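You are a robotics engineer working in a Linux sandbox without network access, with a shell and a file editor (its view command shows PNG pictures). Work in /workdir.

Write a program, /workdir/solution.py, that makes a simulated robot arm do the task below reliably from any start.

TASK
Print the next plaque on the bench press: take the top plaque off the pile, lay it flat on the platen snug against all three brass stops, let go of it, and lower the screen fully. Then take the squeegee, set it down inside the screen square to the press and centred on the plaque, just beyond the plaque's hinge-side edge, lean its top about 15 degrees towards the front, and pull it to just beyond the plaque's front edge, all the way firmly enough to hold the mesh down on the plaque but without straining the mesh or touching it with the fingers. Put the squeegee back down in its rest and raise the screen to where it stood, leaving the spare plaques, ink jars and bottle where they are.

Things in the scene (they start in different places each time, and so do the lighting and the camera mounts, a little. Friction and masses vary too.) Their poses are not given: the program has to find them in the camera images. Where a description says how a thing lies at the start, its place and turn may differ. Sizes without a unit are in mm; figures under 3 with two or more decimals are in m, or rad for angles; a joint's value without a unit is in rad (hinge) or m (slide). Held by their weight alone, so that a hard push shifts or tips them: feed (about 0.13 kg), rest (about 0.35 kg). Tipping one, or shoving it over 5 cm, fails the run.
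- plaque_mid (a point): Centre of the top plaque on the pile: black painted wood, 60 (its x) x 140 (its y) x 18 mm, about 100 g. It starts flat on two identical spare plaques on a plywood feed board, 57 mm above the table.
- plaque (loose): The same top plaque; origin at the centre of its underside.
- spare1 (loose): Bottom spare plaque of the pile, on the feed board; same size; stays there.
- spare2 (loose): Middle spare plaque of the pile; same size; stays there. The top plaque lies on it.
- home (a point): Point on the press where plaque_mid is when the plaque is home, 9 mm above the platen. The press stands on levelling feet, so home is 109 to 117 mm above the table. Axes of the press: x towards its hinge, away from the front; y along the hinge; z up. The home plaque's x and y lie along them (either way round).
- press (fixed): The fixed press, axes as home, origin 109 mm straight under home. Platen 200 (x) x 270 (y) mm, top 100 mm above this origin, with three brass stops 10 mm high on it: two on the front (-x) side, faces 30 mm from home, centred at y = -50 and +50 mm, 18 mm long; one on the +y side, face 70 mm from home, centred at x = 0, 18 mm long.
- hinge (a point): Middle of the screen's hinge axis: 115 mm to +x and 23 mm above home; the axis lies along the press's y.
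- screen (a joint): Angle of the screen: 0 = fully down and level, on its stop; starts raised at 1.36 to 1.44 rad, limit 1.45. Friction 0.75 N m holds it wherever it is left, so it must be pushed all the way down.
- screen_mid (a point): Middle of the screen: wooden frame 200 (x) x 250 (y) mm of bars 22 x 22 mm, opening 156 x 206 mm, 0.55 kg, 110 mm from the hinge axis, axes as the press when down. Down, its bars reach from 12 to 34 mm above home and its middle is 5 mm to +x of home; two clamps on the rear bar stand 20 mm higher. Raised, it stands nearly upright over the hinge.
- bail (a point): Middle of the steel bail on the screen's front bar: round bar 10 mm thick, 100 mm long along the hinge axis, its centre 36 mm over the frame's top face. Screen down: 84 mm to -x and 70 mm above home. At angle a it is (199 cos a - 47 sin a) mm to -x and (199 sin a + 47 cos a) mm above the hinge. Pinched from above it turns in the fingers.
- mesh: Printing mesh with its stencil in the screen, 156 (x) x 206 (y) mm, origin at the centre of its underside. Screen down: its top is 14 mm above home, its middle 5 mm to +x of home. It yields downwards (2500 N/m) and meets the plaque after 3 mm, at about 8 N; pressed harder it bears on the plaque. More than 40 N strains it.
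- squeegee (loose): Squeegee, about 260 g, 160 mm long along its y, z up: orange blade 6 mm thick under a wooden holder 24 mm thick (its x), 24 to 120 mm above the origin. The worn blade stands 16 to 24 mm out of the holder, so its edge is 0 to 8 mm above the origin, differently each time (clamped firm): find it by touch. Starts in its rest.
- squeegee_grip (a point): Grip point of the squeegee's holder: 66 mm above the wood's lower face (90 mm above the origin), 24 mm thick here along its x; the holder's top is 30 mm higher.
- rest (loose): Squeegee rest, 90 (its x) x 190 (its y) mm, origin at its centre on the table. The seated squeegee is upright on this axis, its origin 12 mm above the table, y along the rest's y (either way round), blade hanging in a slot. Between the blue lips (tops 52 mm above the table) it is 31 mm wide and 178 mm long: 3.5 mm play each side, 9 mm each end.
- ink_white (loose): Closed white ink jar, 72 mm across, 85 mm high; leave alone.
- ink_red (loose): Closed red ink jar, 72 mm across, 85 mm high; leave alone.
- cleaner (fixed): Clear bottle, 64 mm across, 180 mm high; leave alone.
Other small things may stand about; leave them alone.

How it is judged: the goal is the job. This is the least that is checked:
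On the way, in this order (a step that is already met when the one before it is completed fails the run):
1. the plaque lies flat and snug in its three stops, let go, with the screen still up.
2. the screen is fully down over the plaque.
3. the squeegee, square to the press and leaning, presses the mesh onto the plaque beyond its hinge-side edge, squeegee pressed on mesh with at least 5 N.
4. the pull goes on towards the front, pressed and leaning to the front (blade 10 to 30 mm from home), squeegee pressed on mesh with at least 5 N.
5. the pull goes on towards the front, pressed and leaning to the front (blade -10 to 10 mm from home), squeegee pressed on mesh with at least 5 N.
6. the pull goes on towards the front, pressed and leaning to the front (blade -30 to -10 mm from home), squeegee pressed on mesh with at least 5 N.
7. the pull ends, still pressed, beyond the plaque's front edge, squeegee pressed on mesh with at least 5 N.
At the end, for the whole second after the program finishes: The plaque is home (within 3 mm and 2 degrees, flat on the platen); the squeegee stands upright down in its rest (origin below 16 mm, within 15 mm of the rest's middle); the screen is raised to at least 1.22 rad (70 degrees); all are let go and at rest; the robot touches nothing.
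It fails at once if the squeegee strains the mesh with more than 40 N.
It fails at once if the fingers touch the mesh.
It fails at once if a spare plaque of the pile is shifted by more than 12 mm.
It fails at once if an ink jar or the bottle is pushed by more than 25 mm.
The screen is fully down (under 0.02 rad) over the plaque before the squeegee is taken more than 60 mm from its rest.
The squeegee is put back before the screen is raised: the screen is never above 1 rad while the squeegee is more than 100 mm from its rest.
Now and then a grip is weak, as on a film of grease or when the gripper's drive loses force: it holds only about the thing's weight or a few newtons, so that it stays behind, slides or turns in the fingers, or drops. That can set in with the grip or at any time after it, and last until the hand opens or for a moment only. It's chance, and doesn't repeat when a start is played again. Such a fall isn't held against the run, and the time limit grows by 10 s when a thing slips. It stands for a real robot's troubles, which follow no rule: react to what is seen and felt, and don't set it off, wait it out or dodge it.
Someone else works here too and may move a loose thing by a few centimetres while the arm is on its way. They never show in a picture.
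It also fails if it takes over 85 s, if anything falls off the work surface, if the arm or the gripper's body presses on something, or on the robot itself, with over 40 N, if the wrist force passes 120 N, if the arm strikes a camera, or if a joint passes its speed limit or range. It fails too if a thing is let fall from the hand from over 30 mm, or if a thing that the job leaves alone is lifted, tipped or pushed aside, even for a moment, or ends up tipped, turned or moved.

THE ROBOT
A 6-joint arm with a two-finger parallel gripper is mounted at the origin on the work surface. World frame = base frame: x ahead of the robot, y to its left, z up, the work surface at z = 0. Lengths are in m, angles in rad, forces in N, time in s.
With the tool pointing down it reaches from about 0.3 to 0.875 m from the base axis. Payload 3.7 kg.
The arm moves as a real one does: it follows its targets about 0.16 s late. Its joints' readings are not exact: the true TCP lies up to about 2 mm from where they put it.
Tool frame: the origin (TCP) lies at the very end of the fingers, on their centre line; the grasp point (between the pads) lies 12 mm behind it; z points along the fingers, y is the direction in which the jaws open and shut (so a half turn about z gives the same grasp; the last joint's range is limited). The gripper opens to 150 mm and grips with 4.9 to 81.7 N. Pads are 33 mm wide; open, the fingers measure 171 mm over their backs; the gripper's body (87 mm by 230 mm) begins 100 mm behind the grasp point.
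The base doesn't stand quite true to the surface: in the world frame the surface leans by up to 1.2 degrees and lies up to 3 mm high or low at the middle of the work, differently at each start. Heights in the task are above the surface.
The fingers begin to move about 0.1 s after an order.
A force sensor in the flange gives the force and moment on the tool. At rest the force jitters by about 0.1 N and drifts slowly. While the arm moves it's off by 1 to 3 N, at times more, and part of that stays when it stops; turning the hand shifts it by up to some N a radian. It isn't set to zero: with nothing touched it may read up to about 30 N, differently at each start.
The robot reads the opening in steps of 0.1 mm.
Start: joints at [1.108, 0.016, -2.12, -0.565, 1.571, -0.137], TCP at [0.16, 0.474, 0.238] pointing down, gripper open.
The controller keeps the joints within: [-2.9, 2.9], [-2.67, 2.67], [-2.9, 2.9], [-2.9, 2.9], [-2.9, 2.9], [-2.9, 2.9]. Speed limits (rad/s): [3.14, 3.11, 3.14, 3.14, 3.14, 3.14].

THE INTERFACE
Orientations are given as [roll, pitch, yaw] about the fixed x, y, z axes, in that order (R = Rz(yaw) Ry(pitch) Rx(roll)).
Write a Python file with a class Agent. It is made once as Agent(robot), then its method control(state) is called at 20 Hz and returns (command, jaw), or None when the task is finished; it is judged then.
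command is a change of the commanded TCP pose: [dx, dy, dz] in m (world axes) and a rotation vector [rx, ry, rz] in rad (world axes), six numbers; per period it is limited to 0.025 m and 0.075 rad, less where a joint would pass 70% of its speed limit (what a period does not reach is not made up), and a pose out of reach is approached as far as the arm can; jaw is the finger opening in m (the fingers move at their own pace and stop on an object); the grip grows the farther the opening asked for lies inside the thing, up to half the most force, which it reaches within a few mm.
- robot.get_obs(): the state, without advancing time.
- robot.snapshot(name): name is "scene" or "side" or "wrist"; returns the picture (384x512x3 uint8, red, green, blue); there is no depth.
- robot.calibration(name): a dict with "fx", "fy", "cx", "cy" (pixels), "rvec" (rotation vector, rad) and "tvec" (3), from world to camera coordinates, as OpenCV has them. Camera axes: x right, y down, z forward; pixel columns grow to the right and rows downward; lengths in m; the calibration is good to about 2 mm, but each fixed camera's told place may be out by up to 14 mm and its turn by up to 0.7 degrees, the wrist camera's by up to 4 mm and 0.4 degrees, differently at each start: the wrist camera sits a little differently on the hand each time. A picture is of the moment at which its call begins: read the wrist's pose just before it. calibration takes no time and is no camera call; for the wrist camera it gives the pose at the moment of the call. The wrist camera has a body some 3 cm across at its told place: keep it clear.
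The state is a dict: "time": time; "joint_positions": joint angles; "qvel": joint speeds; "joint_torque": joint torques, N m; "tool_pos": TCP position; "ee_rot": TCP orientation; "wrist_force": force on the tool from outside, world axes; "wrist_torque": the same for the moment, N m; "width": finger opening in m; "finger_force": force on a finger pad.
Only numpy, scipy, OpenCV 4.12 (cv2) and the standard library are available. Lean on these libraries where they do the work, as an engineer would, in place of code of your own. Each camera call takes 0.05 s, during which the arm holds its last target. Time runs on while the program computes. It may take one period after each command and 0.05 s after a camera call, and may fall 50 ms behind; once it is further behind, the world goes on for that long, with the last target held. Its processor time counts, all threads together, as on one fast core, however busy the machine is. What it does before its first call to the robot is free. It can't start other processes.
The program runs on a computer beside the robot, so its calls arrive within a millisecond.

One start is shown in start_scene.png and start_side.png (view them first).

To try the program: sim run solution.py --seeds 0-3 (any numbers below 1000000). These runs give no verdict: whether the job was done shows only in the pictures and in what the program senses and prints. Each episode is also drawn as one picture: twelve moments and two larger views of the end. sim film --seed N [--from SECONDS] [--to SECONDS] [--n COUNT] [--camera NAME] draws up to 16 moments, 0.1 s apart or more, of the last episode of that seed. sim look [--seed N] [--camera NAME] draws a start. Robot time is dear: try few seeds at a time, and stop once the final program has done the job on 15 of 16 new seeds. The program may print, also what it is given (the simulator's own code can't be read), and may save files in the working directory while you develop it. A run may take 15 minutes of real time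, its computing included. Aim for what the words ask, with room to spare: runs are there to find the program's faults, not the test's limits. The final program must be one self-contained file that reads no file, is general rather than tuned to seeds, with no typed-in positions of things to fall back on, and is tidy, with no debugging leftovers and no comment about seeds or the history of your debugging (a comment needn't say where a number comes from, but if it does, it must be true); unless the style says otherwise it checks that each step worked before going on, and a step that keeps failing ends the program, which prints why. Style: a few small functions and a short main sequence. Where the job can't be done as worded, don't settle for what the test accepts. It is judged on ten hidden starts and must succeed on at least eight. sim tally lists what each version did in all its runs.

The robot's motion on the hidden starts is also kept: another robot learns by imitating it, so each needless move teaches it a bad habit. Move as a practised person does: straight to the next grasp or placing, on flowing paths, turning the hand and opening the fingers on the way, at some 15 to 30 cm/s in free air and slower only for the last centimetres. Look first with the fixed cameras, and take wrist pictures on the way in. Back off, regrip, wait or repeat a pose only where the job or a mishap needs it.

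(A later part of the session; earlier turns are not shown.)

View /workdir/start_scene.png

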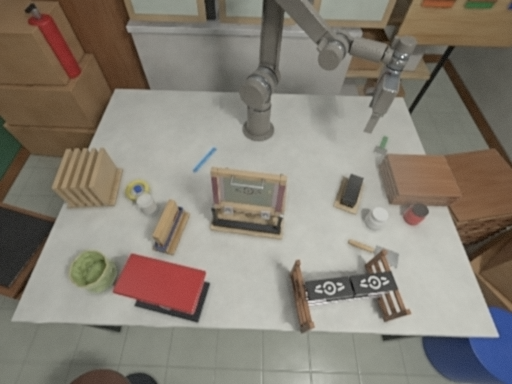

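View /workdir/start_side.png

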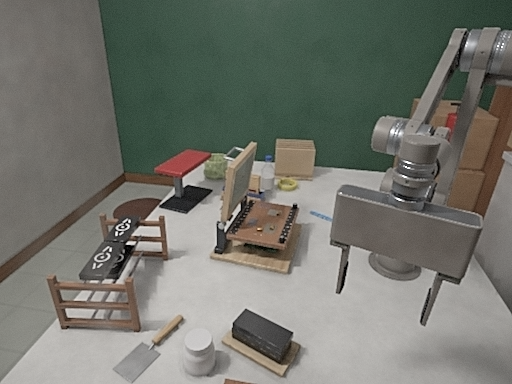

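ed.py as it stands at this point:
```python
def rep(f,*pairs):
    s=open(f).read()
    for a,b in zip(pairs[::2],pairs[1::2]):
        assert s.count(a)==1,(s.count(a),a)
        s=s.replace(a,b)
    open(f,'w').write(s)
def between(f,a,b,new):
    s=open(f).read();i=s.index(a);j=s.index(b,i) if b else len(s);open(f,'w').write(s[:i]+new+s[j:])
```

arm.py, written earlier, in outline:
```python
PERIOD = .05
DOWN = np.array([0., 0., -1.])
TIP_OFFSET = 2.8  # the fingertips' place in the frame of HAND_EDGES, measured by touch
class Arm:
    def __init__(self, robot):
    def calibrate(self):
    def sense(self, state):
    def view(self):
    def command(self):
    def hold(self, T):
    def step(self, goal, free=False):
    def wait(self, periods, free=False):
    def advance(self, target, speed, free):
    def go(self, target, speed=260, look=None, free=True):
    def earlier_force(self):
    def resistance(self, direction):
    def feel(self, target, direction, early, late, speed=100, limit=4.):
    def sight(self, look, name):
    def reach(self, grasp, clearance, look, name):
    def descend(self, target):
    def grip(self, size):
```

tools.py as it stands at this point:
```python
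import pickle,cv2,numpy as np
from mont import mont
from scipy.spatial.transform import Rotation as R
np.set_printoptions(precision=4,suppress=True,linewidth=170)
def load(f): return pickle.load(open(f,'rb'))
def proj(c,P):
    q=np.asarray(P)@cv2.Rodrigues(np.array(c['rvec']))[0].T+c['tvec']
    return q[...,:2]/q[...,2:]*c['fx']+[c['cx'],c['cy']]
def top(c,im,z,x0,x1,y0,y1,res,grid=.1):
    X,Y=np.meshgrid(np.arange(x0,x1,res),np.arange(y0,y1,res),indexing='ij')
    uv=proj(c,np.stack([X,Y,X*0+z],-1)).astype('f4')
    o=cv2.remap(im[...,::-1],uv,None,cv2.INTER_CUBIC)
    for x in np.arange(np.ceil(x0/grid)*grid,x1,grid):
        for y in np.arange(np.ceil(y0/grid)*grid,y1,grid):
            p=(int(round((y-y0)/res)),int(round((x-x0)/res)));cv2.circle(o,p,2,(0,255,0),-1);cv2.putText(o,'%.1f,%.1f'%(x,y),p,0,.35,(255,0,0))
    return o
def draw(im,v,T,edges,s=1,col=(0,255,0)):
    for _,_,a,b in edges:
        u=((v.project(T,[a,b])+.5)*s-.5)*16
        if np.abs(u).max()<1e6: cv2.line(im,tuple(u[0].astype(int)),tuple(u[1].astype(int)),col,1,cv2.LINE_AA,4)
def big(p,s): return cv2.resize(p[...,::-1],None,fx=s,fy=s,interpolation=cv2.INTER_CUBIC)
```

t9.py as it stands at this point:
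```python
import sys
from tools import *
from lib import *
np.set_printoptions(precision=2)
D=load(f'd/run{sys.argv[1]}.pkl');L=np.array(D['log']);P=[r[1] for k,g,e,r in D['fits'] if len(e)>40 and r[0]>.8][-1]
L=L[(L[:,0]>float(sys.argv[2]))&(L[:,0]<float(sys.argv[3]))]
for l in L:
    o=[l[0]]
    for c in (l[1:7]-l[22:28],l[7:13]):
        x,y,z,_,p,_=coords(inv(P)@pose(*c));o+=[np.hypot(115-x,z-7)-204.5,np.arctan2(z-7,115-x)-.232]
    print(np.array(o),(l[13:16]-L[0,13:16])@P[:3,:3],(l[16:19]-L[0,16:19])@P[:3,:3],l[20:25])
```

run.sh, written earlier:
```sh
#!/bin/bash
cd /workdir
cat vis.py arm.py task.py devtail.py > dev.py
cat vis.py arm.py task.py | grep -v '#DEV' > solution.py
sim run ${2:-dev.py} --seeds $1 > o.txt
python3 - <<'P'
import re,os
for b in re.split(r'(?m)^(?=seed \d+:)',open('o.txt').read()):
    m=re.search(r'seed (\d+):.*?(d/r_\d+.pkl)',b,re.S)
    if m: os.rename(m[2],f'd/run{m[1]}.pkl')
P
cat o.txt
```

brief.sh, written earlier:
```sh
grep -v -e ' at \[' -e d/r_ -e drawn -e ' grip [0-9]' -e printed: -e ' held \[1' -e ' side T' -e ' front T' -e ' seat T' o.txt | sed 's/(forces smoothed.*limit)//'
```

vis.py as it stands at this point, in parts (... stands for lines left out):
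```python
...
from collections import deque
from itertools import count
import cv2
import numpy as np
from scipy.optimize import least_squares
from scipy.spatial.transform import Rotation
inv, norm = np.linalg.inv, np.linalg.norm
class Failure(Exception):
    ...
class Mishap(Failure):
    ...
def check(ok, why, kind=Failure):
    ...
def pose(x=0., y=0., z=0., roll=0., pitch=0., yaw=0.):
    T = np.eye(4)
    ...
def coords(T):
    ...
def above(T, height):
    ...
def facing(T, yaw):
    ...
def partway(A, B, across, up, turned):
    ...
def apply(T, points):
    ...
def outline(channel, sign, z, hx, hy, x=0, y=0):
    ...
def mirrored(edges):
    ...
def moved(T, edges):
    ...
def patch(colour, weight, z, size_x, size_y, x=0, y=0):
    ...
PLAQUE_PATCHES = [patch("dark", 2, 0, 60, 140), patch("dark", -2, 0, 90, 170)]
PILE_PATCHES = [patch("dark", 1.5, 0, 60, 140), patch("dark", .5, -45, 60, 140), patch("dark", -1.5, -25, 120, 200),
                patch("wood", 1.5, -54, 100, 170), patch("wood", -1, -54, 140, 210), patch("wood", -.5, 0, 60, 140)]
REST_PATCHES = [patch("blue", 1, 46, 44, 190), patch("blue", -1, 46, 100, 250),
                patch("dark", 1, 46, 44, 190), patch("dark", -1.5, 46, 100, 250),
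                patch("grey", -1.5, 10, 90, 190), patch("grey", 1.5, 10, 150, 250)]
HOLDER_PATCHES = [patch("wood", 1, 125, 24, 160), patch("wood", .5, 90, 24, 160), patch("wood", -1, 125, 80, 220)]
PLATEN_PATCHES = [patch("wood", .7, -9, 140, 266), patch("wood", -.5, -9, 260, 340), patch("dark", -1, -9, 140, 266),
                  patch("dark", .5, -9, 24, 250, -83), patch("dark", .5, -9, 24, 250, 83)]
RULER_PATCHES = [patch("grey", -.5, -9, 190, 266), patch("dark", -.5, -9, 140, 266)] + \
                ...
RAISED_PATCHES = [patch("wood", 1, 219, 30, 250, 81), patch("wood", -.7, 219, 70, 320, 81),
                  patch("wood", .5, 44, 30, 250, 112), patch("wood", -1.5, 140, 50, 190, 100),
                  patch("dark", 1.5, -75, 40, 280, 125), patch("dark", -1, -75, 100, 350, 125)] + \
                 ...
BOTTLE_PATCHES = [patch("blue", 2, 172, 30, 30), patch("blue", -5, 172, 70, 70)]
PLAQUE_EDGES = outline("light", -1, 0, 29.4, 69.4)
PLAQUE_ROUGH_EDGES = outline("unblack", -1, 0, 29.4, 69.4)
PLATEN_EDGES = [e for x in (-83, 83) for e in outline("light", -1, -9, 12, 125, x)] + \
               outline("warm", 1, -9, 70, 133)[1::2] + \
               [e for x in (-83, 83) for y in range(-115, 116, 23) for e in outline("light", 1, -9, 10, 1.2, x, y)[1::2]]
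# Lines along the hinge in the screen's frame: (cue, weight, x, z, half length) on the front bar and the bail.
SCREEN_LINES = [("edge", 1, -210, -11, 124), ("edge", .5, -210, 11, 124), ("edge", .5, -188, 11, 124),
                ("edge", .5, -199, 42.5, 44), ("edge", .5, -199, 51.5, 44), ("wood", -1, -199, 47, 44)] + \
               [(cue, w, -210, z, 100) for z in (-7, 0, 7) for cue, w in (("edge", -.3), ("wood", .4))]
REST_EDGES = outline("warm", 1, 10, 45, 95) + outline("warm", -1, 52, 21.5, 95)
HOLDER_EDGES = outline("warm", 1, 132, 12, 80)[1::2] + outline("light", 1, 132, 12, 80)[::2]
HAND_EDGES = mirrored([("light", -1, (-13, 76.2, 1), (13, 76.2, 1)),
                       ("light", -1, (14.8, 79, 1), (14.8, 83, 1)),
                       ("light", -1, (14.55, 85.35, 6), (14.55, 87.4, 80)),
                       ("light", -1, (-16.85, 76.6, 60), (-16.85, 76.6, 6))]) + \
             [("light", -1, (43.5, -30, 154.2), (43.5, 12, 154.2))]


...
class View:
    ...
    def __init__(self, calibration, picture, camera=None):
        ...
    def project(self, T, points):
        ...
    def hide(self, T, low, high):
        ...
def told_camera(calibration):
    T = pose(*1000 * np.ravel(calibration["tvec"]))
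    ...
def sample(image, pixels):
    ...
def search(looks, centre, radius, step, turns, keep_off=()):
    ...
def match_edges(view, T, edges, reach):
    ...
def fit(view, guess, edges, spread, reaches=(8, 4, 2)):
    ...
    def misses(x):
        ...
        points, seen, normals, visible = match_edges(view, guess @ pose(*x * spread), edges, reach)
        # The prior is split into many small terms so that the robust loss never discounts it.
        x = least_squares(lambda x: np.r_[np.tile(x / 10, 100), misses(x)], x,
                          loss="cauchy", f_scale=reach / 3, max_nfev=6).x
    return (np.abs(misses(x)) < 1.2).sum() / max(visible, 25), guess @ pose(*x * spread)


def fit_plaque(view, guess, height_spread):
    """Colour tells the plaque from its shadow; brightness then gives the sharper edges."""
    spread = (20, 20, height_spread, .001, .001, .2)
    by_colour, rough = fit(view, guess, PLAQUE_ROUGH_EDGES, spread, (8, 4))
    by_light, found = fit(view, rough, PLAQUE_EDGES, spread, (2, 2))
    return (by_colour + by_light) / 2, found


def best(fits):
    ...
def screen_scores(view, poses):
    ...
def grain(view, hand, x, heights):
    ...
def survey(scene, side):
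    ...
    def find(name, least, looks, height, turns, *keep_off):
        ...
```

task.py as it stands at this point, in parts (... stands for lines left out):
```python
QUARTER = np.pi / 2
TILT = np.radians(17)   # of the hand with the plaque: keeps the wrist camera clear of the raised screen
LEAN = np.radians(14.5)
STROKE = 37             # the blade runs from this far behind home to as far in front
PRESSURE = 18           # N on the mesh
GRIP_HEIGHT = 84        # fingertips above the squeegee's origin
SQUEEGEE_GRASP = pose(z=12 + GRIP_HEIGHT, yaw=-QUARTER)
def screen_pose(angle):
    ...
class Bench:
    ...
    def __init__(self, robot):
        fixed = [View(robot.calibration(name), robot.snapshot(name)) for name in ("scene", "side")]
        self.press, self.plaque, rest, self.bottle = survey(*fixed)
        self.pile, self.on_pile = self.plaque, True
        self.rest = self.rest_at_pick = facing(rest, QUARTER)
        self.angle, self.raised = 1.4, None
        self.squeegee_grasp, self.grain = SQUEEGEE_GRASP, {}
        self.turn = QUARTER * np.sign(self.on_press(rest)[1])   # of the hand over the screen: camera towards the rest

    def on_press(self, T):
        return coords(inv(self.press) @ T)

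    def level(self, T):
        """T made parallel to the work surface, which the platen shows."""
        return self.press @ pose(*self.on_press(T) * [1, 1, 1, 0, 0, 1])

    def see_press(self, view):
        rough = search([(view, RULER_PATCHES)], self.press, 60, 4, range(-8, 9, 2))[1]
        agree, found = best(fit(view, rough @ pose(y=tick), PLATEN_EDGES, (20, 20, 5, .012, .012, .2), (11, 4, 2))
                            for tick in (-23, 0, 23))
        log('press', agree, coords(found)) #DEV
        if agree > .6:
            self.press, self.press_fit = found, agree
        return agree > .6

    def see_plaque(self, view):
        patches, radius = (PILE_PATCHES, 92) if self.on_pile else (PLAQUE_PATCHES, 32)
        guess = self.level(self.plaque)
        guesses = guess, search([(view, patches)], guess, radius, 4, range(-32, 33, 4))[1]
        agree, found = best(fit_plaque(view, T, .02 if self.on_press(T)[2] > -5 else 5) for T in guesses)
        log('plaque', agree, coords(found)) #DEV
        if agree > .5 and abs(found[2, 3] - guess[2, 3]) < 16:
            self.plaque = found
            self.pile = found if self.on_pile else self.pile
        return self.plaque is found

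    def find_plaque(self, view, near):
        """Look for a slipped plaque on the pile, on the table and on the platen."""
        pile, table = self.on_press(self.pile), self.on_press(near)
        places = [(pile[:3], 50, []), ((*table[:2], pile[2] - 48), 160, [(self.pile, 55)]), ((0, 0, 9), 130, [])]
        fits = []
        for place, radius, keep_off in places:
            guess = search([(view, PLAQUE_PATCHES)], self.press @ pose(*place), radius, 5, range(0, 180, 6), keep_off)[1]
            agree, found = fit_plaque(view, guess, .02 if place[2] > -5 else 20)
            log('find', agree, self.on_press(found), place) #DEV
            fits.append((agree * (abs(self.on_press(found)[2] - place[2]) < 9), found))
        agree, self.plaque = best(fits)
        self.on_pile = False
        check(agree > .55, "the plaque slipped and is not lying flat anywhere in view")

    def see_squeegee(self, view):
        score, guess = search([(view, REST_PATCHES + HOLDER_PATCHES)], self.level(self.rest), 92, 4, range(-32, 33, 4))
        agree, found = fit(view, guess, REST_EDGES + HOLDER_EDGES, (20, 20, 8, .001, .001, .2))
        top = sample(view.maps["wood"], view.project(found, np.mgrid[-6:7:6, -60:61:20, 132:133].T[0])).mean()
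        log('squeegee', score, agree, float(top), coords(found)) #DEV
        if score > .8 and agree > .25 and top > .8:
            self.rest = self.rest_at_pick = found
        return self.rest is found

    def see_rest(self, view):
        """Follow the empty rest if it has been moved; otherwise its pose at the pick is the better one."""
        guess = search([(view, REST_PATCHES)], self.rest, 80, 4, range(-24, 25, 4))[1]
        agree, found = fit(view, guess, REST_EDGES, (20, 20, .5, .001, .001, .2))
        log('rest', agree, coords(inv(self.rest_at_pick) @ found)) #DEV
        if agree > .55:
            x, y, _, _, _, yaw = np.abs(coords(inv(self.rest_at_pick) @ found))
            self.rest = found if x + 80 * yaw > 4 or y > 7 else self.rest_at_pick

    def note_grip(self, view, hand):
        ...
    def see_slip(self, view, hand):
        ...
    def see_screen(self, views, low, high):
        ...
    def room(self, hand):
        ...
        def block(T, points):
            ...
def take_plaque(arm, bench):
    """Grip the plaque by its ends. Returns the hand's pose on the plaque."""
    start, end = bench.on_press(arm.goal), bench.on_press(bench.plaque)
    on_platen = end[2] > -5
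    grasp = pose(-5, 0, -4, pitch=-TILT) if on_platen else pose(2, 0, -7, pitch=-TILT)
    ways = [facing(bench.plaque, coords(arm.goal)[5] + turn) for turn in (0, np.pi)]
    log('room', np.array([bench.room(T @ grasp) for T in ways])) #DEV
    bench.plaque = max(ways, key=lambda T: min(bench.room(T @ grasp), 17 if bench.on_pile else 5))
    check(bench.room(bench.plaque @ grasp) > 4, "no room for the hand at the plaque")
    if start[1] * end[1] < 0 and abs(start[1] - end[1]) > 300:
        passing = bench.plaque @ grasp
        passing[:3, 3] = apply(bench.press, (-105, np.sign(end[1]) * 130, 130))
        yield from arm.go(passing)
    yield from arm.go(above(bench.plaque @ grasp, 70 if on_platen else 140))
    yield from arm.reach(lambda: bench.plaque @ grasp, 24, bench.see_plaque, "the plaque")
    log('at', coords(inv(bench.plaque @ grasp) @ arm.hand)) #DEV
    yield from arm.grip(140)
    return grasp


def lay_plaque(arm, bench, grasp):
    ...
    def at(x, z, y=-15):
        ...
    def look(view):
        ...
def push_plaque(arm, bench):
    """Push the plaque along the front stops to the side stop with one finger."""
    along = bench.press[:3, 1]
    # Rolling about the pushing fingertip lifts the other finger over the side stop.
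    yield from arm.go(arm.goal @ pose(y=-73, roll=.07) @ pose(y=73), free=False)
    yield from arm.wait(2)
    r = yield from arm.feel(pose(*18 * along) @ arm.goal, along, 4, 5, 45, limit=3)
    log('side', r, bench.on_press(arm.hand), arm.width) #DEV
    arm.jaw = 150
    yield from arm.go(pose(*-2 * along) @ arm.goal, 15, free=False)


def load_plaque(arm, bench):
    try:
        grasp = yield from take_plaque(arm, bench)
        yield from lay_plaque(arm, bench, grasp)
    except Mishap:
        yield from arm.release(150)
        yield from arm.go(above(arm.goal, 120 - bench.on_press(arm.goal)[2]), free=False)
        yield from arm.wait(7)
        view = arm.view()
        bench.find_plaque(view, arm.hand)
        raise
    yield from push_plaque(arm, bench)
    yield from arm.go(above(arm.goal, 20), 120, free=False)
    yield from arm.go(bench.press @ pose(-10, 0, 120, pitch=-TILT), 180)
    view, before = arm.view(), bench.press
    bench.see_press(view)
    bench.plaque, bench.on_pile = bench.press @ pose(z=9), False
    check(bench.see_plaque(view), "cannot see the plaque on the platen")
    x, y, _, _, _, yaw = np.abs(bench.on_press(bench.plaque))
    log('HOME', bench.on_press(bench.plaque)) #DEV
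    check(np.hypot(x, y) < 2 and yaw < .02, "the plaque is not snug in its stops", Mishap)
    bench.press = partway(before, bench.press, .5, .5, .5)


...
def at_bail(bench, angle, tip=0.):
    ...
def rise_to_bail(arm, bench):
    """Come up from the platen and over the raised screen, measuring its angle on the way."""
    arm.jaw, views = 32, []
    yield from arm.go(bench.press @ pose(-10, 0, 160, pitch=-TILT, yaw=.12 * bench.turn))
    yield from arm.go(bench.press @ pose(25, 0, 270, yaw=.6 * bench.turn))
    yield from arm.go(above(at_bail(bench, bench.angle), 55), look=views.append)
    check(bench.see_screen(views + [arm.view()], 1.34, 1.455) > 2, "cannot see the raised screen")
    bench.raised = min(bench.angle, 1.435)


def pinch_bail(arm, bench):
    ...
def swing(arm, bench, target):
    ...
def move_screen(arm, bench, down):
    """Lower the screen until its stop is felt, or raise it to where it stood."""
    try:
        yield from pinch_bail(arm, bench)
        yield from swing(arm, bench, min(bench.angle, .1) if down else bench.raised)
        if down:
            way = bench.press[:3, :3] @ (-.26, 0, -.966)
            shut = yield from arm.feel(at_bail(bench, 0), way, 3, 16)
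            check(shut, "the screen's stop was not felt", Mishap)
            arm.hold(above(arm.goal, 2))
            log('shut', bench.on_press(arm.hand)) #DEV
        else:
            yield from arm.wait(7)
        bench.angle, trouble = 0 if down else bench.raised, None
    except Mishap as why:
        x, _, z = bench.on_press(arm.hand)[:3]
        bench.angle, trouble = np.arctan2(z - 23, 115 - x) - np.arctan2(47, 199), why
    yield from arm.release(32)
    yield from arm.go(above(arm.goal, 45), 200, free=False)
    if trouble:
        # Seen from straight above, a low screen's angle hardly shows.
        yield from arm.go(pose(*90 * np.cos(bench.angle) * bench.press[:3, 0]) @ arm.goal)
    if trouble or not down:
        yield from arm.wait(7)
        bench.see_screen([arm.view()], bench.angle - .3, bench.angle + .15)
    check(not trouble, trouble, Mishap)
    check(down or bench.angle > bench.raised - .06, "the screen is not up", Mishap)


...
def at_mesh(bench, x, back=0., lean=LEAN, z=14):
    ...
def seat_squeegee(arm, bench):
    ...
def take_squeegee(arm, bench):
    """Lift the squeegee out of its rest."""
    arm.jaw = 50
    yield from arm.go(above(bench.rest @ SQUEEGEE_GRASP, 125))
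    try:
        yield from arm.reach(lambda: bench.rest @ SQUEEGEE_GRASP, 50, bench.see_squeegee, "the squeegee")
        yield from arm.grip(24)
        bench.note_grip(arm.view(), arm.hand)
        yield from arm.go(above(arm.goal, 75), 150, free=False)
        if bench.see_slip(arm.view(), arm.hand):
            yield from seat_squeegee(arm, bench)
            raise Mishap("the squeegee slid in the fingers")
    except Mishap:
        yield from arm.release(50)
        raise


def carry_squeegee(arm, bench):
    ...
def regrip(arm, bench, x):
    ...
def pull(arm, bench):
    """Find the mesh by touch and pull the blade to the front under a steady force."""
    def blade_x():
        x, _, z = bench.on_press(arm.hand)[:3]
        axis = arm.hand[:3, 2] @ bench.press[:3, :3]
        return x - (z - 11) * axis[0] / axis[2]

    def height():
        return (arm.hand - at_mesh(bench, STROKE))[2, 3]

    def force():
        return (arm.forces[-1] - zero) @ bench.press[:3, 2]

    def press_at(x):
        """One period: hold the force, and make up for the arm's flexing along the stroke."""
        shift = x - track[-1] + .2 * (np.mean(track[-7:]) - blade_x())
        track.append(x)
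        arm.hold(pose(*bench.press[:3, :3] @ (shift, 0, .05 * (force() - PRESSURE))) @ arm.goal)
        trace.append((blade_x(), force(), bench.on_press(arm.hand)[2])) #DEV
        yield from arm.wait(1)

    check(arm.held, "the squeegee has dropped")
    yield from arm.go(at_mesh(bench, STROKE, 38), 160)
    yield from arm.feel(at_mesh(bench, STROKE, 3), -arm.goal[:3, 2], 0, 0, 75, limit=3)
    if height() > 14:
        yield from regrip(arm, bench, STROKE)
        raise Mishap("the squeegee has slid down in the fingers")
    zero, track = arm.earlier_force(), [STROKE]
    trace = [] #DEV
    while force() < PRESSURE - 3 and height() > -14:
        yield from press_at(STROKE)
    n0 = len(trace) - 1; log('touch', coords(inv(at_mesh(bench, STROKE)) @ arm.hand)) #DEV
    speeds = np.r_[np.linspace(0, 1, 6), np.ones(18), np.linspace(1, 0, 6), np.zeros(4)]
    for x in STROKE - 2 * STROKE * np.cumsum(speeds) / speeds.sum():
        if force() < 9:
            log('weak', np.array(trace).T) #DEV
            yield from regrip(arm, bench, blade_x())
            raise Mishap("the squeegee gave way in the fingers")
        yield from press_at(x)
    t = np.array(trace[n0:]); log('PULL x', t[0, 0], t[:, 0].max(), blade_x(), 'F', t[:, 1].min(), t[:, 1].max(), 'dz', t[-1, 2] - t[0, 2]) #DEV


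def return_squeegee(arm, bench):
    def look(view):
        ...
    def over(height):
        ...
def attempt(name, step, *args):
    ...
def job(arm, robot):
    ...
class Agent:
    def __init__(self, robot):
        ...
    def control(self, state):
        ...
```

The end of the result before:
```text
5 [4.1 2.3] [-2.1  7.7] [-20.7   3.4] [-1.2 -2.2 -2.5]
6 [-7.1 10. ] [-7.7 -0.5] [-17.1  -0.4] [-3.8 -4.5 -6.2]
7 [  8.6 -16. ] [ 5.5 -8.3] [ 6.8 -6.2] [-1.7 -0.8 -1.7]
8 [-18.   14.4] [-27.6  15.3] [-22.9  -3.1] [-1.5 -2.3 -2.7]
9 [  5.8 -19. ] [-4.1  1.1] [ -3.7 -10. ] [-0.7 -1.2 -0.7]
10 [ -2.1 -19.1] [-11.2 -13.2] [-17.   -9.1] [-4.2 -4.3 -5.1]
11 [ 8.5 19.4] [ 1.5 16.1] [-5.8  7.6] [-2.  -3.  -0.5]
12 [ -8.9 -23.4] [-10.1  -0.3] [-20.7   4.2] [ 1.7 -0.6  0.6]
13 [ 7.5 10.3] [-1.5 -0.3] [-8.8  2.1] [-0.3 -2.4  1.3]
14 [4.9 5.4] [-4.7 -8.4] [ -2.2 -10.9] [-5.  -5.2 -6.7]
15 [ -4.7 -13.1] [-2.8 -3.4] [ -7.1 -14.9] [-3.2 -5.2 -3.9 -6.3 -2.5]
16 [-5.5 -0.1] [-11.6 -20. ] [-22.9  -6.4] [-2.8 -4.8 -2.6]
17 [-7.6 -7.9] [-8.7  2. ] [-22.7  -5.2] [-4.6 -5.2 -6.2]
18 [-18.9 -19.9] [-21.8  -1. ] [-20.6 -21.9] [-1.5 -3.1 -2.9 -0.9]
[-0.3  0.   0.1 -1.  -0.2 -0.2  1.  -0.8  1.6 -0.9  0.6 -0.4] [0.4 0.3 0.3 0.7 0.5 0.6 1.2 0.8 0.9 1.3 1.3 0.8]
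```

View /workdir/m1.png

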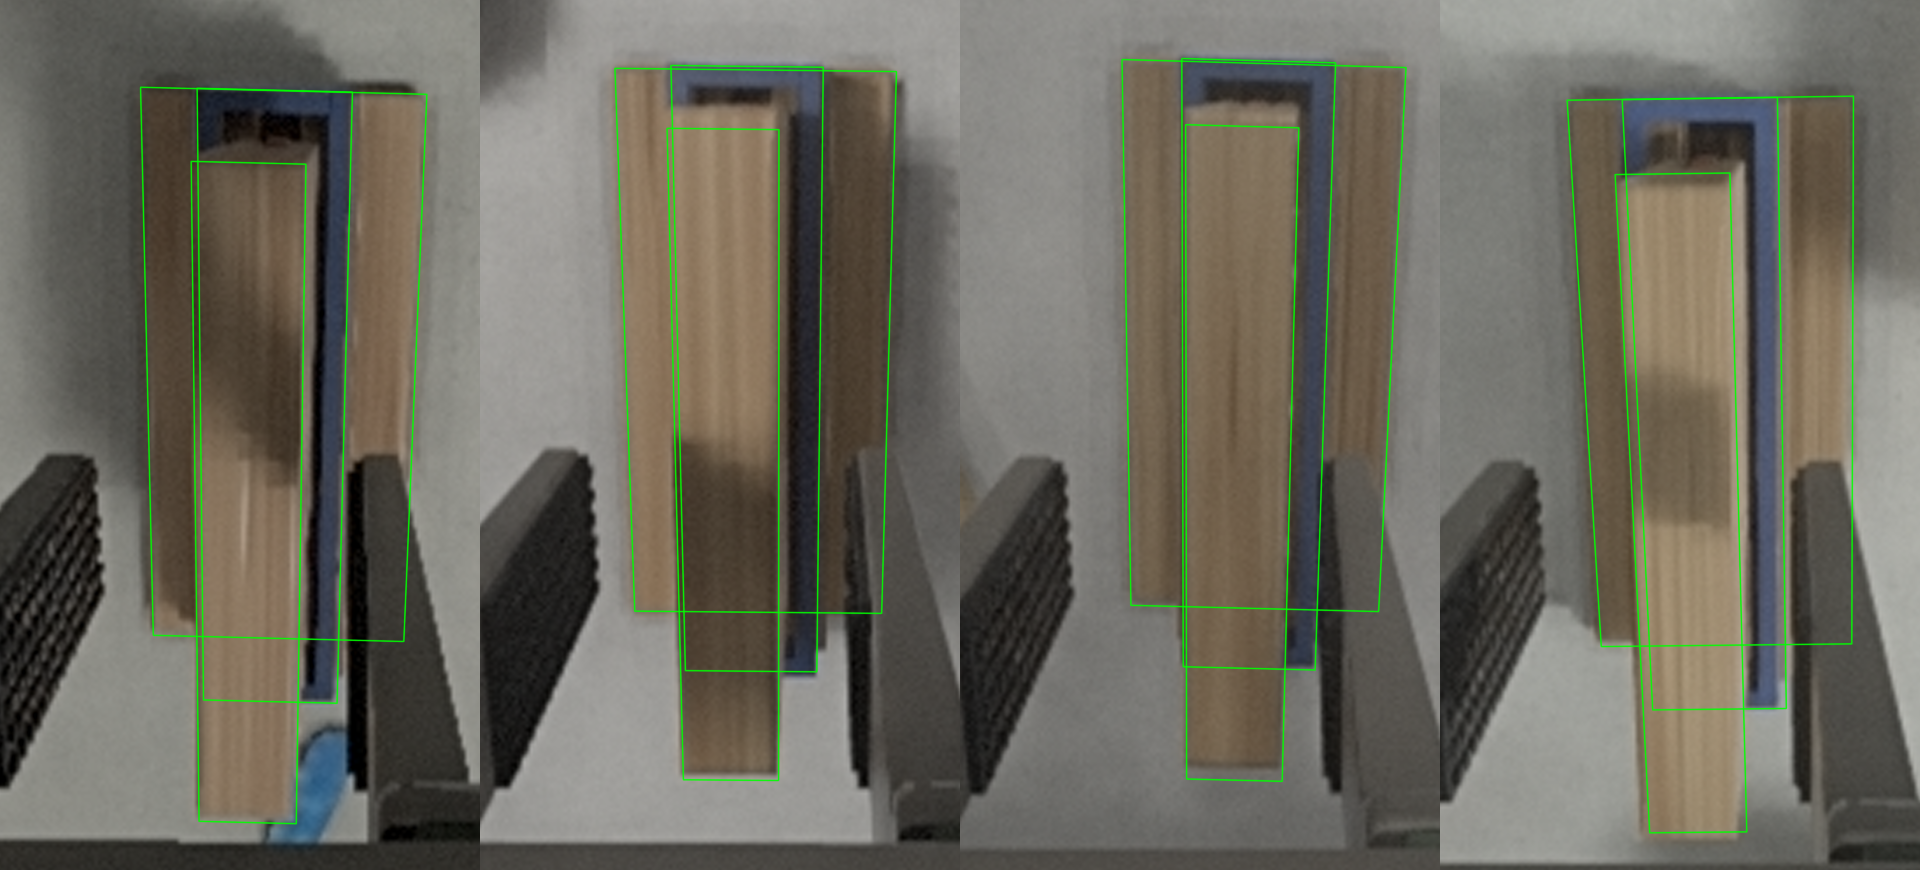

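```bash
cd /workdir; python3 - <<'E'
from ed import *
rep('vis.py','''HOLDER_EDGES = outline("warm", 1, 132, 12, 80)[1::2] + outline("light", 1, 132, 12, 80)[::2]
''','''HOLDER_SIDES = outline("light", 1, 132, 12, 80)[::2]
HOLDER_ENDS = outline("warm", 1, 132, 10, 80)[1::2]
''')
between('task.py','    def see_squeegee','    def see_rest','''    def see_squeegee(self, view):
        """Find the rest, and where along its slot the squeegee stands."""
        x, y, _, _, _, yaw = self.on_press(self.rest)
        guess = self.press @ pose(x, y, self.on_press(self.pile)[2] - 66, yaw=yaw)
        score, guess = search([(view, REST_PATCHES + HOLDER_PATCHES)], guess, 92, 4, range(-32, 33, 4))
        agree, found = fit(view, guess, REST_EDGES + HOLDER_SIDES, (20, 20, 1, .001, .001, .2))
        top = sample(view.maps["wood"], view.project(found, np.mgrid[-6:7:6, -60:61:20, 132:133].T[0])).mean()
        if score > .8 and agree > .2 and top > .8:
            self.rest = self.rest_at_pick = found
            self.squeegee = fit(view, found, HOLDER_ENDS, (.1, 4, .1, .001, .001, .001))[1]
        log('squeegee', score, agree, float(top), coords(found), (inv(found) @ self.squeegee)[1, 3]) #DEV
        return self.rest is found

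''')
rep('task.py','self.rest = self.rest_at_pick = facing','self.rest = self.rest_at_pick = self.squeegee = facing',
'lambda: bench.rest @ SQUEEGEE_GRASP, 50','lambda: bench.squeegee @ SQUEEGEE_GRASP, 50',
'x + 80 * yaw > 4 or y > 7','x + 80 * yaw > 6 or y > 15','height() > -14','height() > -16',
'if down else bench.raised)\n','if down else bench.raised + .02)\n','min(bench.angle, 1.435)','min(bench.angle, 1.425)',
'''    # Rolling about the pushing fingertip lifts the other finger over the side stop.
    yield from arm.go(arm.goal @ pose(y=-73, roll=.07) @''','''    # Rolling about the pushing fingertip lifts the other finger over the side stop;
    # a slight turn keeps the plaque's leading end against its front stop.
    yield from arm.go(arm.goal @ pose(y=-73, roll=.07, yaw=.012) @''')
E
cat > x2_.py <<'E'

_sv=survey
def survey(*a):
    p,q,r,b=_sv(*a)
    return p,pose(35,-30)@q@pose(yaw=.25),pose(-30,35)@r@pose(yaw=-.25),b
_st=Arm.step; _c=dict(n=0,b=0,s=0)
def _step(s,g,free=False):
    k=int(_L['snaps'][1][1]['tvec'][2]*1e7)%3
    if s.held==140:
        _c['n']+=1
        if _c['n']==(16,30,44)[k]: s.jaw=146; log('FORCED DROP',k)
    if s.held==10:
        _c['b']+=1
        if _c['b']==(18,66,72)[k]: s.jaw=18; log('FORCED BAIL',k)
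    yield from _st(s,g,free)
Arm.step=_step
_rs=return_squeegee
def return_squeegee(arm,bench):
    if not _c['s']: bench.rest=bench.rest_at_pick=pose(20,25)@bench.rest@pose(yaw=.1); _c['s']=1
    yield from _rs(arm,bench)
E
cat vis.py arm.py task.py devtail.py x2_.py > x2.py; ./run.sh 19-22 x2.py >/dev/null; sh brief.sh | cut -c1-130
```

```text
seed 19: ran (7.71 s, 0.16 s of it while the program computed)
  peaks : {'wrist_N': 1.8, 'joint_speed': 0.46}
    0.00 room [ 84.99 150.3 ]
    1.66 plaque 0.970 [342.58 316.79  64.31   0.    -0.    82.33]
    1.96 plaque 0.960 [341.32 317.45  63.52   0.    -0.    82.03]
    2.26 plaque 0.980 [340.19 317.78  62.63  -0.    -0.    81.8 ]
    5.31 FORCED DROP 2
    6.36 find 0.000 [-259.87  241.45  -50.37    0.      0.     -0.  ] [-259.87  291.45  -50.37]
    6.36 find 0.406 [-30.68  66.25 -85.7    0.    -0.     2.98] (np.float64(-16.0785525543356), np.float64(-13.07799963433638), np
    6.36 find 0.148 [-43.47  29.59   9.    -0.    -0.   169.27] (0, 0, 9)
    Stopped: loading the plaque: the plaque slipped and is not lying flat anywhere in view
seed 20: ran (8.19 s, 0.19 s of it while the program computed)
  peaks : {'wrist_N': 2.08, 'joint_speed': 0.49}
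    0.00 room [23.73 65.69]
    1.93 plaque 0.940 [366.69 259.14  59.62  -0.     0.   120.9 ]
    2.23 plaque 0.920 [366.59 258.95  58.95  -0.     0.   120.71]
    2.68 plaque 0.970 [365.85 259.13  58.56   0.     0.   120.81]
    5.73 FORCED DROP 2
    6.78 find 0.400 [-122.76  277.01  -66.72   -0.     -0.    131.35] [-128.15  289.13  -54.44]
    6.78 find 0.616 [-27.07 203.72 -86.73  -0.    -0.    -0.88] (np.float64(-21.97430582270556), np.float64(70.61596100970758), np
    6.78 find 0.120 [87.33 63.96  9.    0.    0.   11.62] (0, 0, 9)
    Stopped: loading the plaque: the plaque slipped and is not lying flat anywhere in view
seed 21: ran (13.05 s, 0.25 s of it while the program computed)
  peaks : {'wrist_N': 30.16, 'joint_speed': 0.37}
    0.00 room [25.37 88.61]
    2.44 plaque 0.950 [549.53 271.7   62.58   0.     0.    71.02]
    2.74 plaque 0.857 [549.39 271.74  62.13  -0.     0.    70.78]
    3.09 plaque 0.947 [548.97 272.25  61.94  -0.     0.    71.08]
    6.14 FORCED DROP 2
    7.24 find 0.100 [-37.74 244.6  -53.41   0.     0.    24.55] [-76.31 268.17 -51.06]
    7.24 find 0.260 [-22.12   8.75 -81.39  -0.     0.    10.13] (np.float64(-14.71700725814037), np.float64(-13.664633290867144), 
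    7.24 find 0.580 [-10.26  23.31   9.     0.     0.    -0.69] (0, 0, 9)
    7.24 MISHAP
    loading the plaque: the grip was lost
    7.24 room [43.55  0.  ]
    8.00 plaque 0.570 [580.54  20.37 122.     0.     0.    -8.51]
    9.50 find 0.140 [-71.03 231.92 -51.63   0.     0.   119.63] [-76.31 268.17 -51.06]
    9.50 find 0.410 [ -27.      0.83 -103.53    0.     -0.      0.54] (np.float64(-14.378285263880343), np.float64(23.745245973941
    9.50 find 0.580 [-10.3   21.9    9.     0.     0.    -0.35] (0, 0, 9)
    9.50 MISHAP
    loading the plaque: the fingers came down on something
    9.50 room [43.45  0.  ]
    10.20 plaque 0.540 [580.54  20.39 122.     0.     0.    -8.34]
    11.70 find 0.180 [-69.34 231.71 -52.55   0.     0.   115.8 ] [-76.31 268.17 -51.06]
    11.70 find 0.410 [-26.22   1.85 -97.94   0.    -0.     0.43] (np.float64(-14.22081918355309), np.float64(23.37224490011441), n
    11.70 find 0.640 [-10.65  18.68   9.     0.     0.    -0.18] (0, 0, 9)
    11.70 MISHAP
    loading the plaque: the fingers came down on something
    Stopped: loading the plaque keeps failing
seed 22: ran (45.23 s, 0.13 s of it while the program computed)
  peaks : {'wrist_N': 97.84, 'joint_speed': 0.6}
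    0.00 room [ 88.7  153.96]
    1.68 plaque 0.980 [395.95 372.11  60.19   0.    -0.   121.29]
    1.98 plaque 1.000 [395.87 372.07  60.57   0.    -0.   121.35]
    2.33 plaque 0.950 [395.69 372.13  60.71   0.    -0.   121.29]
    4.68 FORCED DROP 1
    5.73 find 0.714 [-152.8   358.55  -48.86    0.      0.    116.71] [-157.57  367.99  -52.29]
    5.73 find 0.880 [-59.71 240.99 -98.4   -0.     0.    48.37] (np.float64(-33.444814882093965), np.float64(227.1378557592581), n
    5.73 find 0.439 [100.49  47.29   9.     0.01  -0.     1.74] (0, 0, 9)
    5.73 MISHAP
    loading the plaque: the grip was lost
    5.73 room [0.   6.24]
    8.53 plaque 0.970 [ 496.63  249.78   13.25   -0.      0.   -129.8 ]
    8.83 plaque 0.980 [ 496.82  249.87   13.18   -0.      0.   -129.81]
    9.08 plaque 0.940 [ 496.95  249.76   12.37   -0.      0.   -129.66]
    13.63 press 0.887 [573.56 -12.18 104.85  -0.34   0.44   3.73]
    14.88 down True [  6.54 -16.29  -0.32   0.04  -0.1    0.06]
    18.33 press 0.905 [573.53 -12.22 105.1   -0.49   0.59   3.75]
    18.33 plaque 0.690 [573.97 -12.43 114.1   -0.49   0.59   3.51]
    18.33 HOME [ 0.34 -0.32  9.    0.    0.   -0.24]
    19.83 screen 1.415 3.267 2.181 [141.5 141.5]
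    23.83 shut [-83.45   1.47  53.99   0.13   0.16 -89.97]
    25.83 squeegee 1.495 0.786 1.000 [ 434.7  -362.38   -0.2     0.34    0.56   73.57] 2.664
    26.13 squeegee 1.540 0.544 0.909 [ 434.11 -362.37   -0.3     0.34    0.56   73.56] 1.959
    26.38 squeegee 1.710 0.454 1.000 [ 433.74 -362.25   -0.15    0.34    0.57   73.44] -0.056
    28.28 held [0.99 1.  ] 0.000 0.000
    31.93 touch [ 0.13  0.26 -2.02  0.48 -0.12 -0.03]
    33.63 PULL x 38.420 39.015 -36.929 F 14.886 18.660 dz -0.104
    35.23 rest 0.537 [-27.42  13.34  -0.04  -0.    -0.    -5.55]
    35.53 rest 0.639 [-28.35  13.24  -0.17  -0.01  -0.    -5.55]
    36.18 rest 0.712 [-28.63  14.86  -0.2   -0.01  -0.    -5.8 ]
    36.18 held [0.98 1.  ] 0.000 0.000
    38.43 squeegee 1.735 0.355 1.000 [ 433.79 -363.01   -0.51    0.34    0.56   73.46] -0.172
    41.78 FORCED BAIL 1
    43.08 screen 0.097 2.289 2.145 [9.75]
    43.08 MISHAP
    raising the screen: the grip was lost
    Stopped: raising the screen: the hand ran into something
4 run
```

```bash
cd /workdir; python3 - <<'E'
from tools import *
o=[]
for sd,t0 in((19,6.36),(20,6.78),(21,7.24),(22,5.73),(22,43.08)):
    L=load(f'd/run{sd}.pkl');o.append(min(L['snaps'],key=lambda s:abs(s[0]-t0))[2][...,::-1])
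mont(o,3,'m1.png',1.25)
E
python3 t9.py 22 41.6 45 | awk 'NR%2'
```

View /workdir/m1.png

```text
[41.63  1.41  0.29 -0.21  0.11] [0. 0. 0.] [0. 0. 0.] [ 9.54 40.85 -0.09  0.3  -1.95]
[41.73  2.36  0.37  0.48  0.18] [-11.84  -0.06   4.51] [0.24 2.36 0.03] [ 9.54 40.85 -0.27  0.29 -1.87]
[41.83  3.25  0.45  1.33  0.26] [-20.5    1.77  10.21] [0.53 4.81 0.01] [ 9.54 40.85 -0.67  0.26 -1.66]
[41.93  3.95  0.52  1.64  0.34] [-15.59   1.     9.8 ] [0.59 2.69 0.06] [13.41  3.   -1.13  0.24 -1.37]
[42.03  4.53  0.58  2.09  0.43] [-16.19   2.06  10.08] [0.65 2.68 0.07] [17.43  2.89 -1.29  0.23 -1.26]
[42.13  6.03  0.62  2.59  0.5 ] [-14.71   1.88  11.64] [0.63 2.28 0.07] [21.9   2.48 -1.29  0.23 -1.26]
[42.23 12.4   0.65  2.84  0.57] [-9.24  2.06 12.58] [0.61 1.16 0.11] [30.54  0.   -1.29  0.23 -1.26]
[42.33 23.59  0.69  5.37  0.61] [-8.49  2.4  13.17] [0.6  1.14 0.1 ] [31.89  0.   -1.29  0.23 -1.26]
[42.43 30.71  0.74 12.02  0.64] [-10.13   2.06  11.87] [0.61 1.19 0.12] [32.04  0.   -1.29  0.23 -1.26]
[42.53 28.35  0.81 21.24  0.68] [-10.34   3.55  12.89] [0.63 1.27 0.12] [32.04  0.   -1.29  0.23 -1.26]
[42.63 18.14  0.91 28.12  0.74] [-11.07   2.27  13.98] [0.63 1.34 0.11] [32.04  0.   -1.29  0.23 -1.26]
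[42.73  9.92  1.   26.98  0.81] [-12.08   2.71  13.92] [0.6  1.31 0.1 ] [32.04  0.   -1.29  0.23 -1.26]
[42.83  5.9   1.06 19.13  0.9 ] [-9.84  3.3  14.7 ] [0.6  1.21 0.09] [32.04  0.   -1.29  0.23 -1.26]
[42.93  4.68  1.08 10.71  0.98] [-9.38  1.94 12.99] [0.62 1.13 0.11] [32.04  0.   -1.29  0.23 -1.26]
[43.03  4.68  1.08  5.38  1.04] [-8.36  3.74 13.11] [0.61 1.12 0.12] [32.04  0.   -1.29  0.23 -1.26]
[43.18  1.63  1.02  3.37  1.07] [-9.46  2.36 12.29] [0.61 1.18 0.11] [32.04  0.   -0.45  0.01 -0.31]
[43.28 -1.47  0.93  3.    1.07] [-8.91  2.4  13.06] [0.61 1.11 0.1 ] [32.04  0.   -0.45  0.01 -0.31]
[43.38 -2.71  0.8  -0.36  1.03] [-8.54  3.1  14.74] [0.61 1.14 0.11] [32.04  0.   -0.45  0.01 -0.31]
[43.48 -0.63  0.67 -3.12  0.93] [-6.62  2.05 13.61] [0.62 1.21 0.13] [32.04  0.   -0.45  0.01 -0.31]
[43.58  4.7   0.55 -3.48  0.81] [-9.22  2.06 13.44] [0.61 1.34 0.11] [32.04  0.   -0.45  0.01 -0.31]
[43.68 12.64  0.44 -1.09  0.68] [-8.28  1.37 14.02] [0.62 1.44 0.12] [32.04  0.   -0.45  0.01 -0.31]
[43.78 17.85  0.35  4.09  0.56] [-9.18  1.99 13.69] [0.62 1.56 0.09] [32.04  0.   -0.45  0.01 -0.31]
[43.88 18.49  0.29 11.32  0.45] [-10.73   1.48  14.03] [0.63 1.7  0.1 ] [32.04  0.   -0.45  0.01 -0.31]
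```

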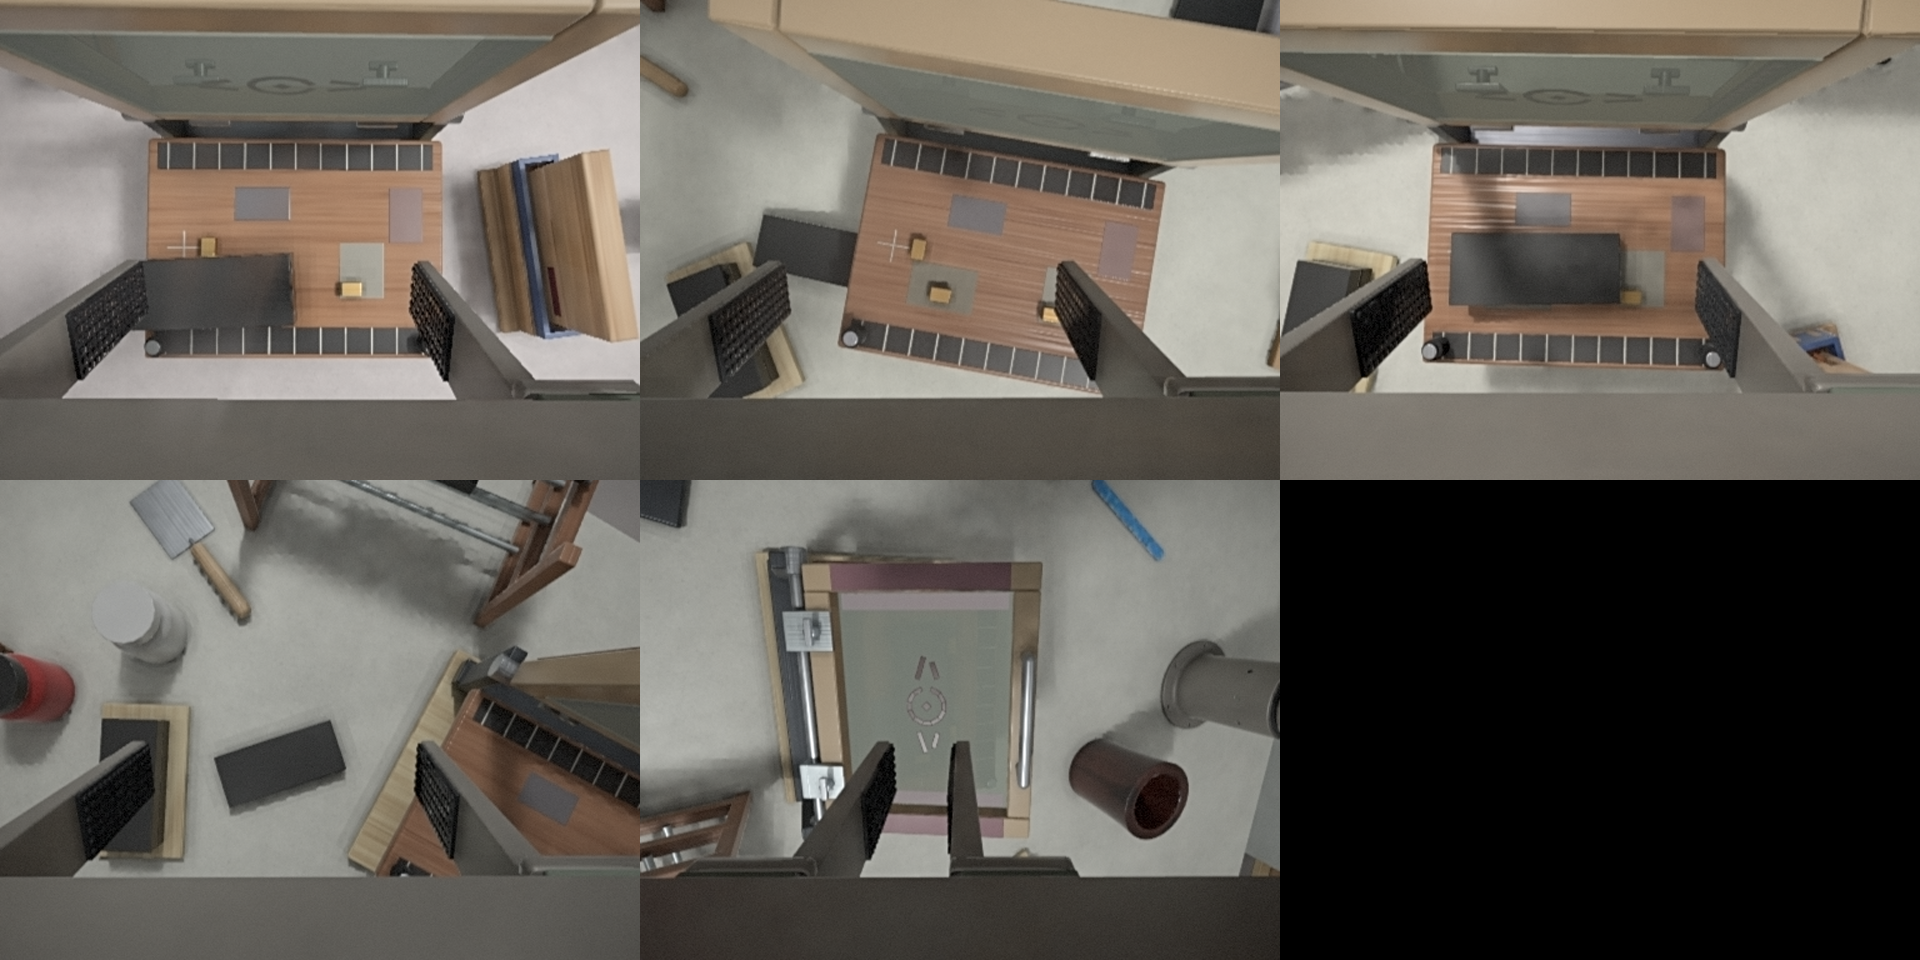

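```bash
cd /workdir; python3 - <<'E'
from ed import *
rep('vis.py','def fit_plaque(view, guess, height_spread):','def fit_plaque(view, guess, height_spread, tilt_spread=.001):','height_spread, .001, .001, .2)','height_spread, tilt_spread, tilt_spread, .2)')
between('task.py','    def see_plaque','    def see_squeegee','''    def see_plaque(self, view):
        """Follow the plaque on the pile, which may have been moved, or where it has come to lie."""
        guesses = [self.plaque]
        if self.on_pile:
            guesses.append(search([(view, PILE_PATCHES)], self.plaque, 92, 4, range(-32, 33, 4))[1])
        agree, found = best(fit_plaque(view, T, .02 if self.flat_on_platen() else 5) for T in guesses)
        log('plaque', agree, coords(found)) #DEV
        if agree > .5 and abs(found - self.plaque)[2, 3] < 16:
            self.plaque = found
            self.pile = found if self.on_pile else self.pile
        return self.plaque is found

    def flat_on_platen(self):
        return abs(self.on_press(self.plaque)[2] - 9) < 2

    def find_plaque(self, view, near):
        """Look for a slipped plaque on the pile, on the table, on the platen and on its stops."""
        self.see_press(view)
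        pile, here = self.on_press(self.pile)[:3], self.on_press(near)[:2]
        fits = []
        for place, radius, keep_off, spreads in ((pile, 50, [], [20]),
                                                 ((*here, pile[2] - 48), 160, [(self.pile, 55), (self.press, 150)], [20]),
                                                 ((0, 0, 9), 70, [], [.02]),
                                                 ((0, 0, 17), 90, [], [4, .08])):
            guess = search([(view, PLAQUE_PATCHES)], self.press @ pose(*place), radius, 5, range(0, 180, 6), keep_off)[1]
            agree, found = fit_plaque(view, guess, *spreads)
            log('find', agree, self.on_press(found)) #DEV
            if abs(self.on_press(found)[2] - place[2]) < 9:
                fits.append((agree - .08 * (len(spreads) > 1), found))
        check(fits and best(fits)[0] > .5, "the plaque slipped and cannot be found where it could be gripped")
        self.plaque, self.on_pile = best(fits)[1], False

''')
between('task.py','    def level','    def see_press','')
rep('task.py','''    on_platen = end[2] > -5
    grasp = pose(-5, 0, -4, pitch=-TILT) if on_platen else''','''    # On the platen only a shallow grip clears the side stop.
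    grasp = pose(-5, 0, -4.5, pitch=-TILT) if bench.flat_on_platen() else''','70 if on_platen else 140','140 if bench.on_pile else 90',
'''        view = arm.view()
        bench.find_plaque(view, arm.hand)''','''        bench.find_plaque(arm.view(), arm.hand)''',
'''        x, _, z = bench.on_press(arm.hand)[:3]
        bench.angle, trouble''','''        arm.hold(arm.hand)
        x, _, z = bench.on_press(arm.hand)[:3]
        bench.angle, trouble''',
'''pose(*90 * np.cos(bench.angle) * bench.press[:3, 0]) @ arm.goal)''','''pose(-55 * np.cos(bench.angle), 0, 55) @ at_bail(bench, bench.angle))''',
'bench.angle - .3, bench.angle + .15','bench.angle - .2, bench.angle + .15')
rep('x2_.py','(16,30,44)[k]','(16,30,47)[k]')
E
cat vis.py arm.py task.py devtail.py x2_.py > x2.py; ./run.sh 19-22 x2.py >/dev/null; sh brief.sh | cut -c1-130 | grep -v -e ' rest ' -e ' held' -e ' squeegee [0-9]'
```

```text
seed 19: ran (8.01 s, 0.26 s of it while the program computed)
  peaks : {'wrist_N': 1.8, 'joint_speed': 0.46}
    0.00 room [ 84.99 150.3 ]
    1.64 plaque 0.970 [342.57 316.79  64.32   0.    -0.    82.32]
    1.94 plaque 0.960 [341.38 317.43  63.64   0.    -0.    82.02]
    2.24 plaque 0.970 [340.23 317.78  62.68   0.    -0.    81.81]
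    5.44 FORCED DROP 2
    6.54 press 0.429 [551.58 -41.06 110.73   0.35  -0.1   -2.07]
    6.54 find 0.000 [-259.83  241.46  -50.32    0.      0.     -0.  ]
    6.54 find 0.710 [ 130.11  -86.13 -127.04    0.     -0.    179.67]
    6.54 find 0.269 [-34.74  40.     9.    -0.    -0.    11.35]
    6.54 find 0.430 [-48.3   13.73  23.3   -3.4    3.15   1.41]
    Stopped: loading the plaque: the plaque slipped and cannot be found where it could be gripped
seed 20: ran (8.37 s, 0.23 s of it while the program computed)
  peaks : {'wrist_N': 2.08, 'joint_speed': 0.49}
    0.00 room [23.73 65.69]
    1.91 plaque 0.970 [366.7  259.1   59.72  -0.    -0.   120.84]
    2.21 plaque 0.950 [366.55 259.02  59.03  -0.01   0.   120.81]
    2.66 plaque 0.970 [365.83 259.16  58.67  -0.01   0.   120.82]
    5.86 FORCED DROP 2
    6.91 press 0.812 [492.08 -15.65 107.73  -0.42  -0.14   0.64]
    6.91 find 0.320 [-115.1   249.17  -50.73   -0.     -0.    119.63]
    6.91 find 0.630 [ 126.13  104.06 -140.33   -0.      0.      0.15]
    6.91 find 0.320 [-27.41  62.47   9.     0.     0.     7.14]
    6.91 find 0.549 [-26.99  72.68  18.95  -6.37   0.69   8.17]
    Stopped: loading the plaque: the plaque slipped and cannot be found where it could be gripped
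seed 21: ran (44.53 s, 0.28 s of it while the program computed)
  peaks : {'wrist_N': 26.47, 'joint_speed': 0.52}
    0.00 room [25.37 88.61]
    2.46 plaque 0.910 [549.5  271.67  62.63   0.     0.    71.02]
    2.76 plaque 0.857 [549.4  271.82  62.18   0.     0.    70.89]
    3.11 plaque 0.916 [549.   272.31  61.94   0.     0.    71.18]
    6.31 FORCED DROP 2
    7.41 press 0.819 [586.32 -15.38 111.79  -0.68   0.79  -9.3 ]
    7.41 find 0.140 [-41.94 257.82 -49.67  -0.     0.    74.72]
    7.41 find 0.670 [ 127.31  -91.79 -140.19    0.      0.      0.57]
    7.41 find 0.530 [-25.77  10.26   9.     0.     0.     1.1 ]
    7.41 find 0.800 [-26.03  11.55  21.12  -2.37   1.34   1.15]
    7.41 MISHAP
    loading the plaque: the grip was lost
    7.41 room [45.31  0.  ]
    7.93 plaque 0.860 [562.65   0.49 133.16  -3.03   2.13  -8.33]
    8.18 plaque 0.850 [562.62   0.74 132.47  -3.03   2.14  -8.14]
    9.73 press 0.922 [586.45 -15.19 112.23  -0.88   1.19  -9.25]
    10.63 down True [  6.09 -14.69   3.22   0.03  -0.09   0.06]
    13.88 press 0.891 [586.39 -15.19 112.33  -0.92   1.25  -9.22]
    13.88 plaque 0.810 [587.08 -15.51 121.32  -0.93   1.25  -9.28]
    13.88 HOME [ 0.53 -0.35  9.   -0.    0.   -0.06]
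    15.38 screen 1.382 3.185 2.055 [138.2 137.6]
    19.53 shut [-83.27   0.93  53.33   0.34   0.25 -90.02]
    27.53 touch [ 0.02 -0.09  0.42  0.39 -0.02 -0.07]
    29.23 PULL x 38.045 38.459 -36.932 F 14.395 18.904 dz -0.571
    37.98 FORCED BAIL 2
    39.23 screen 0.547 3.028 2.418 [54.71]
    39.23 MISHAP
    raising the screen: the grip was lost
    43.18 screen 1.392 3.239 2.262 [139.2]
    Plaque printed.
seed 22: ran (7.24 s, 0.29 s of it while the program computed)
  peaks : {'wrist_N': 1.95, 'joint_speed': 0.52}
    0.00 room [ 88.7  153.96]
    1.70 plaque 0.980 [395.92 372.14  60.51   0.    -0.   121.26]
    2.00 plaque 0.990 [395.91 372.08  60.65   0.    -0.   121.34]
    2.35 plaque 0.970 [395.71 372.12  60.63   0.    -0.   121.3 ]
    4.70 FORCED DROP 1
    5.75 press 0.753 [574.02 -11.9  106.21  -0.06   0.23   3.78]
    5.75 find 0.785 [-151.71  394.58  -63.95   -0.     -0.    116.94]
    5.75 find 0.400 [-59.01 265.37 -90.58  -0.     0.    46.46]
    5.75 find 0.380 [ 74.01   0.54   9.     0.    -0.   113.72]
    5.75 find 0.145 [73.34 44.83 18.85  0.25  6.94 66.9 ]
    Stopped: loading the plaque: the plaque slipped and cannot be found where it could be gripped
4 run
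```

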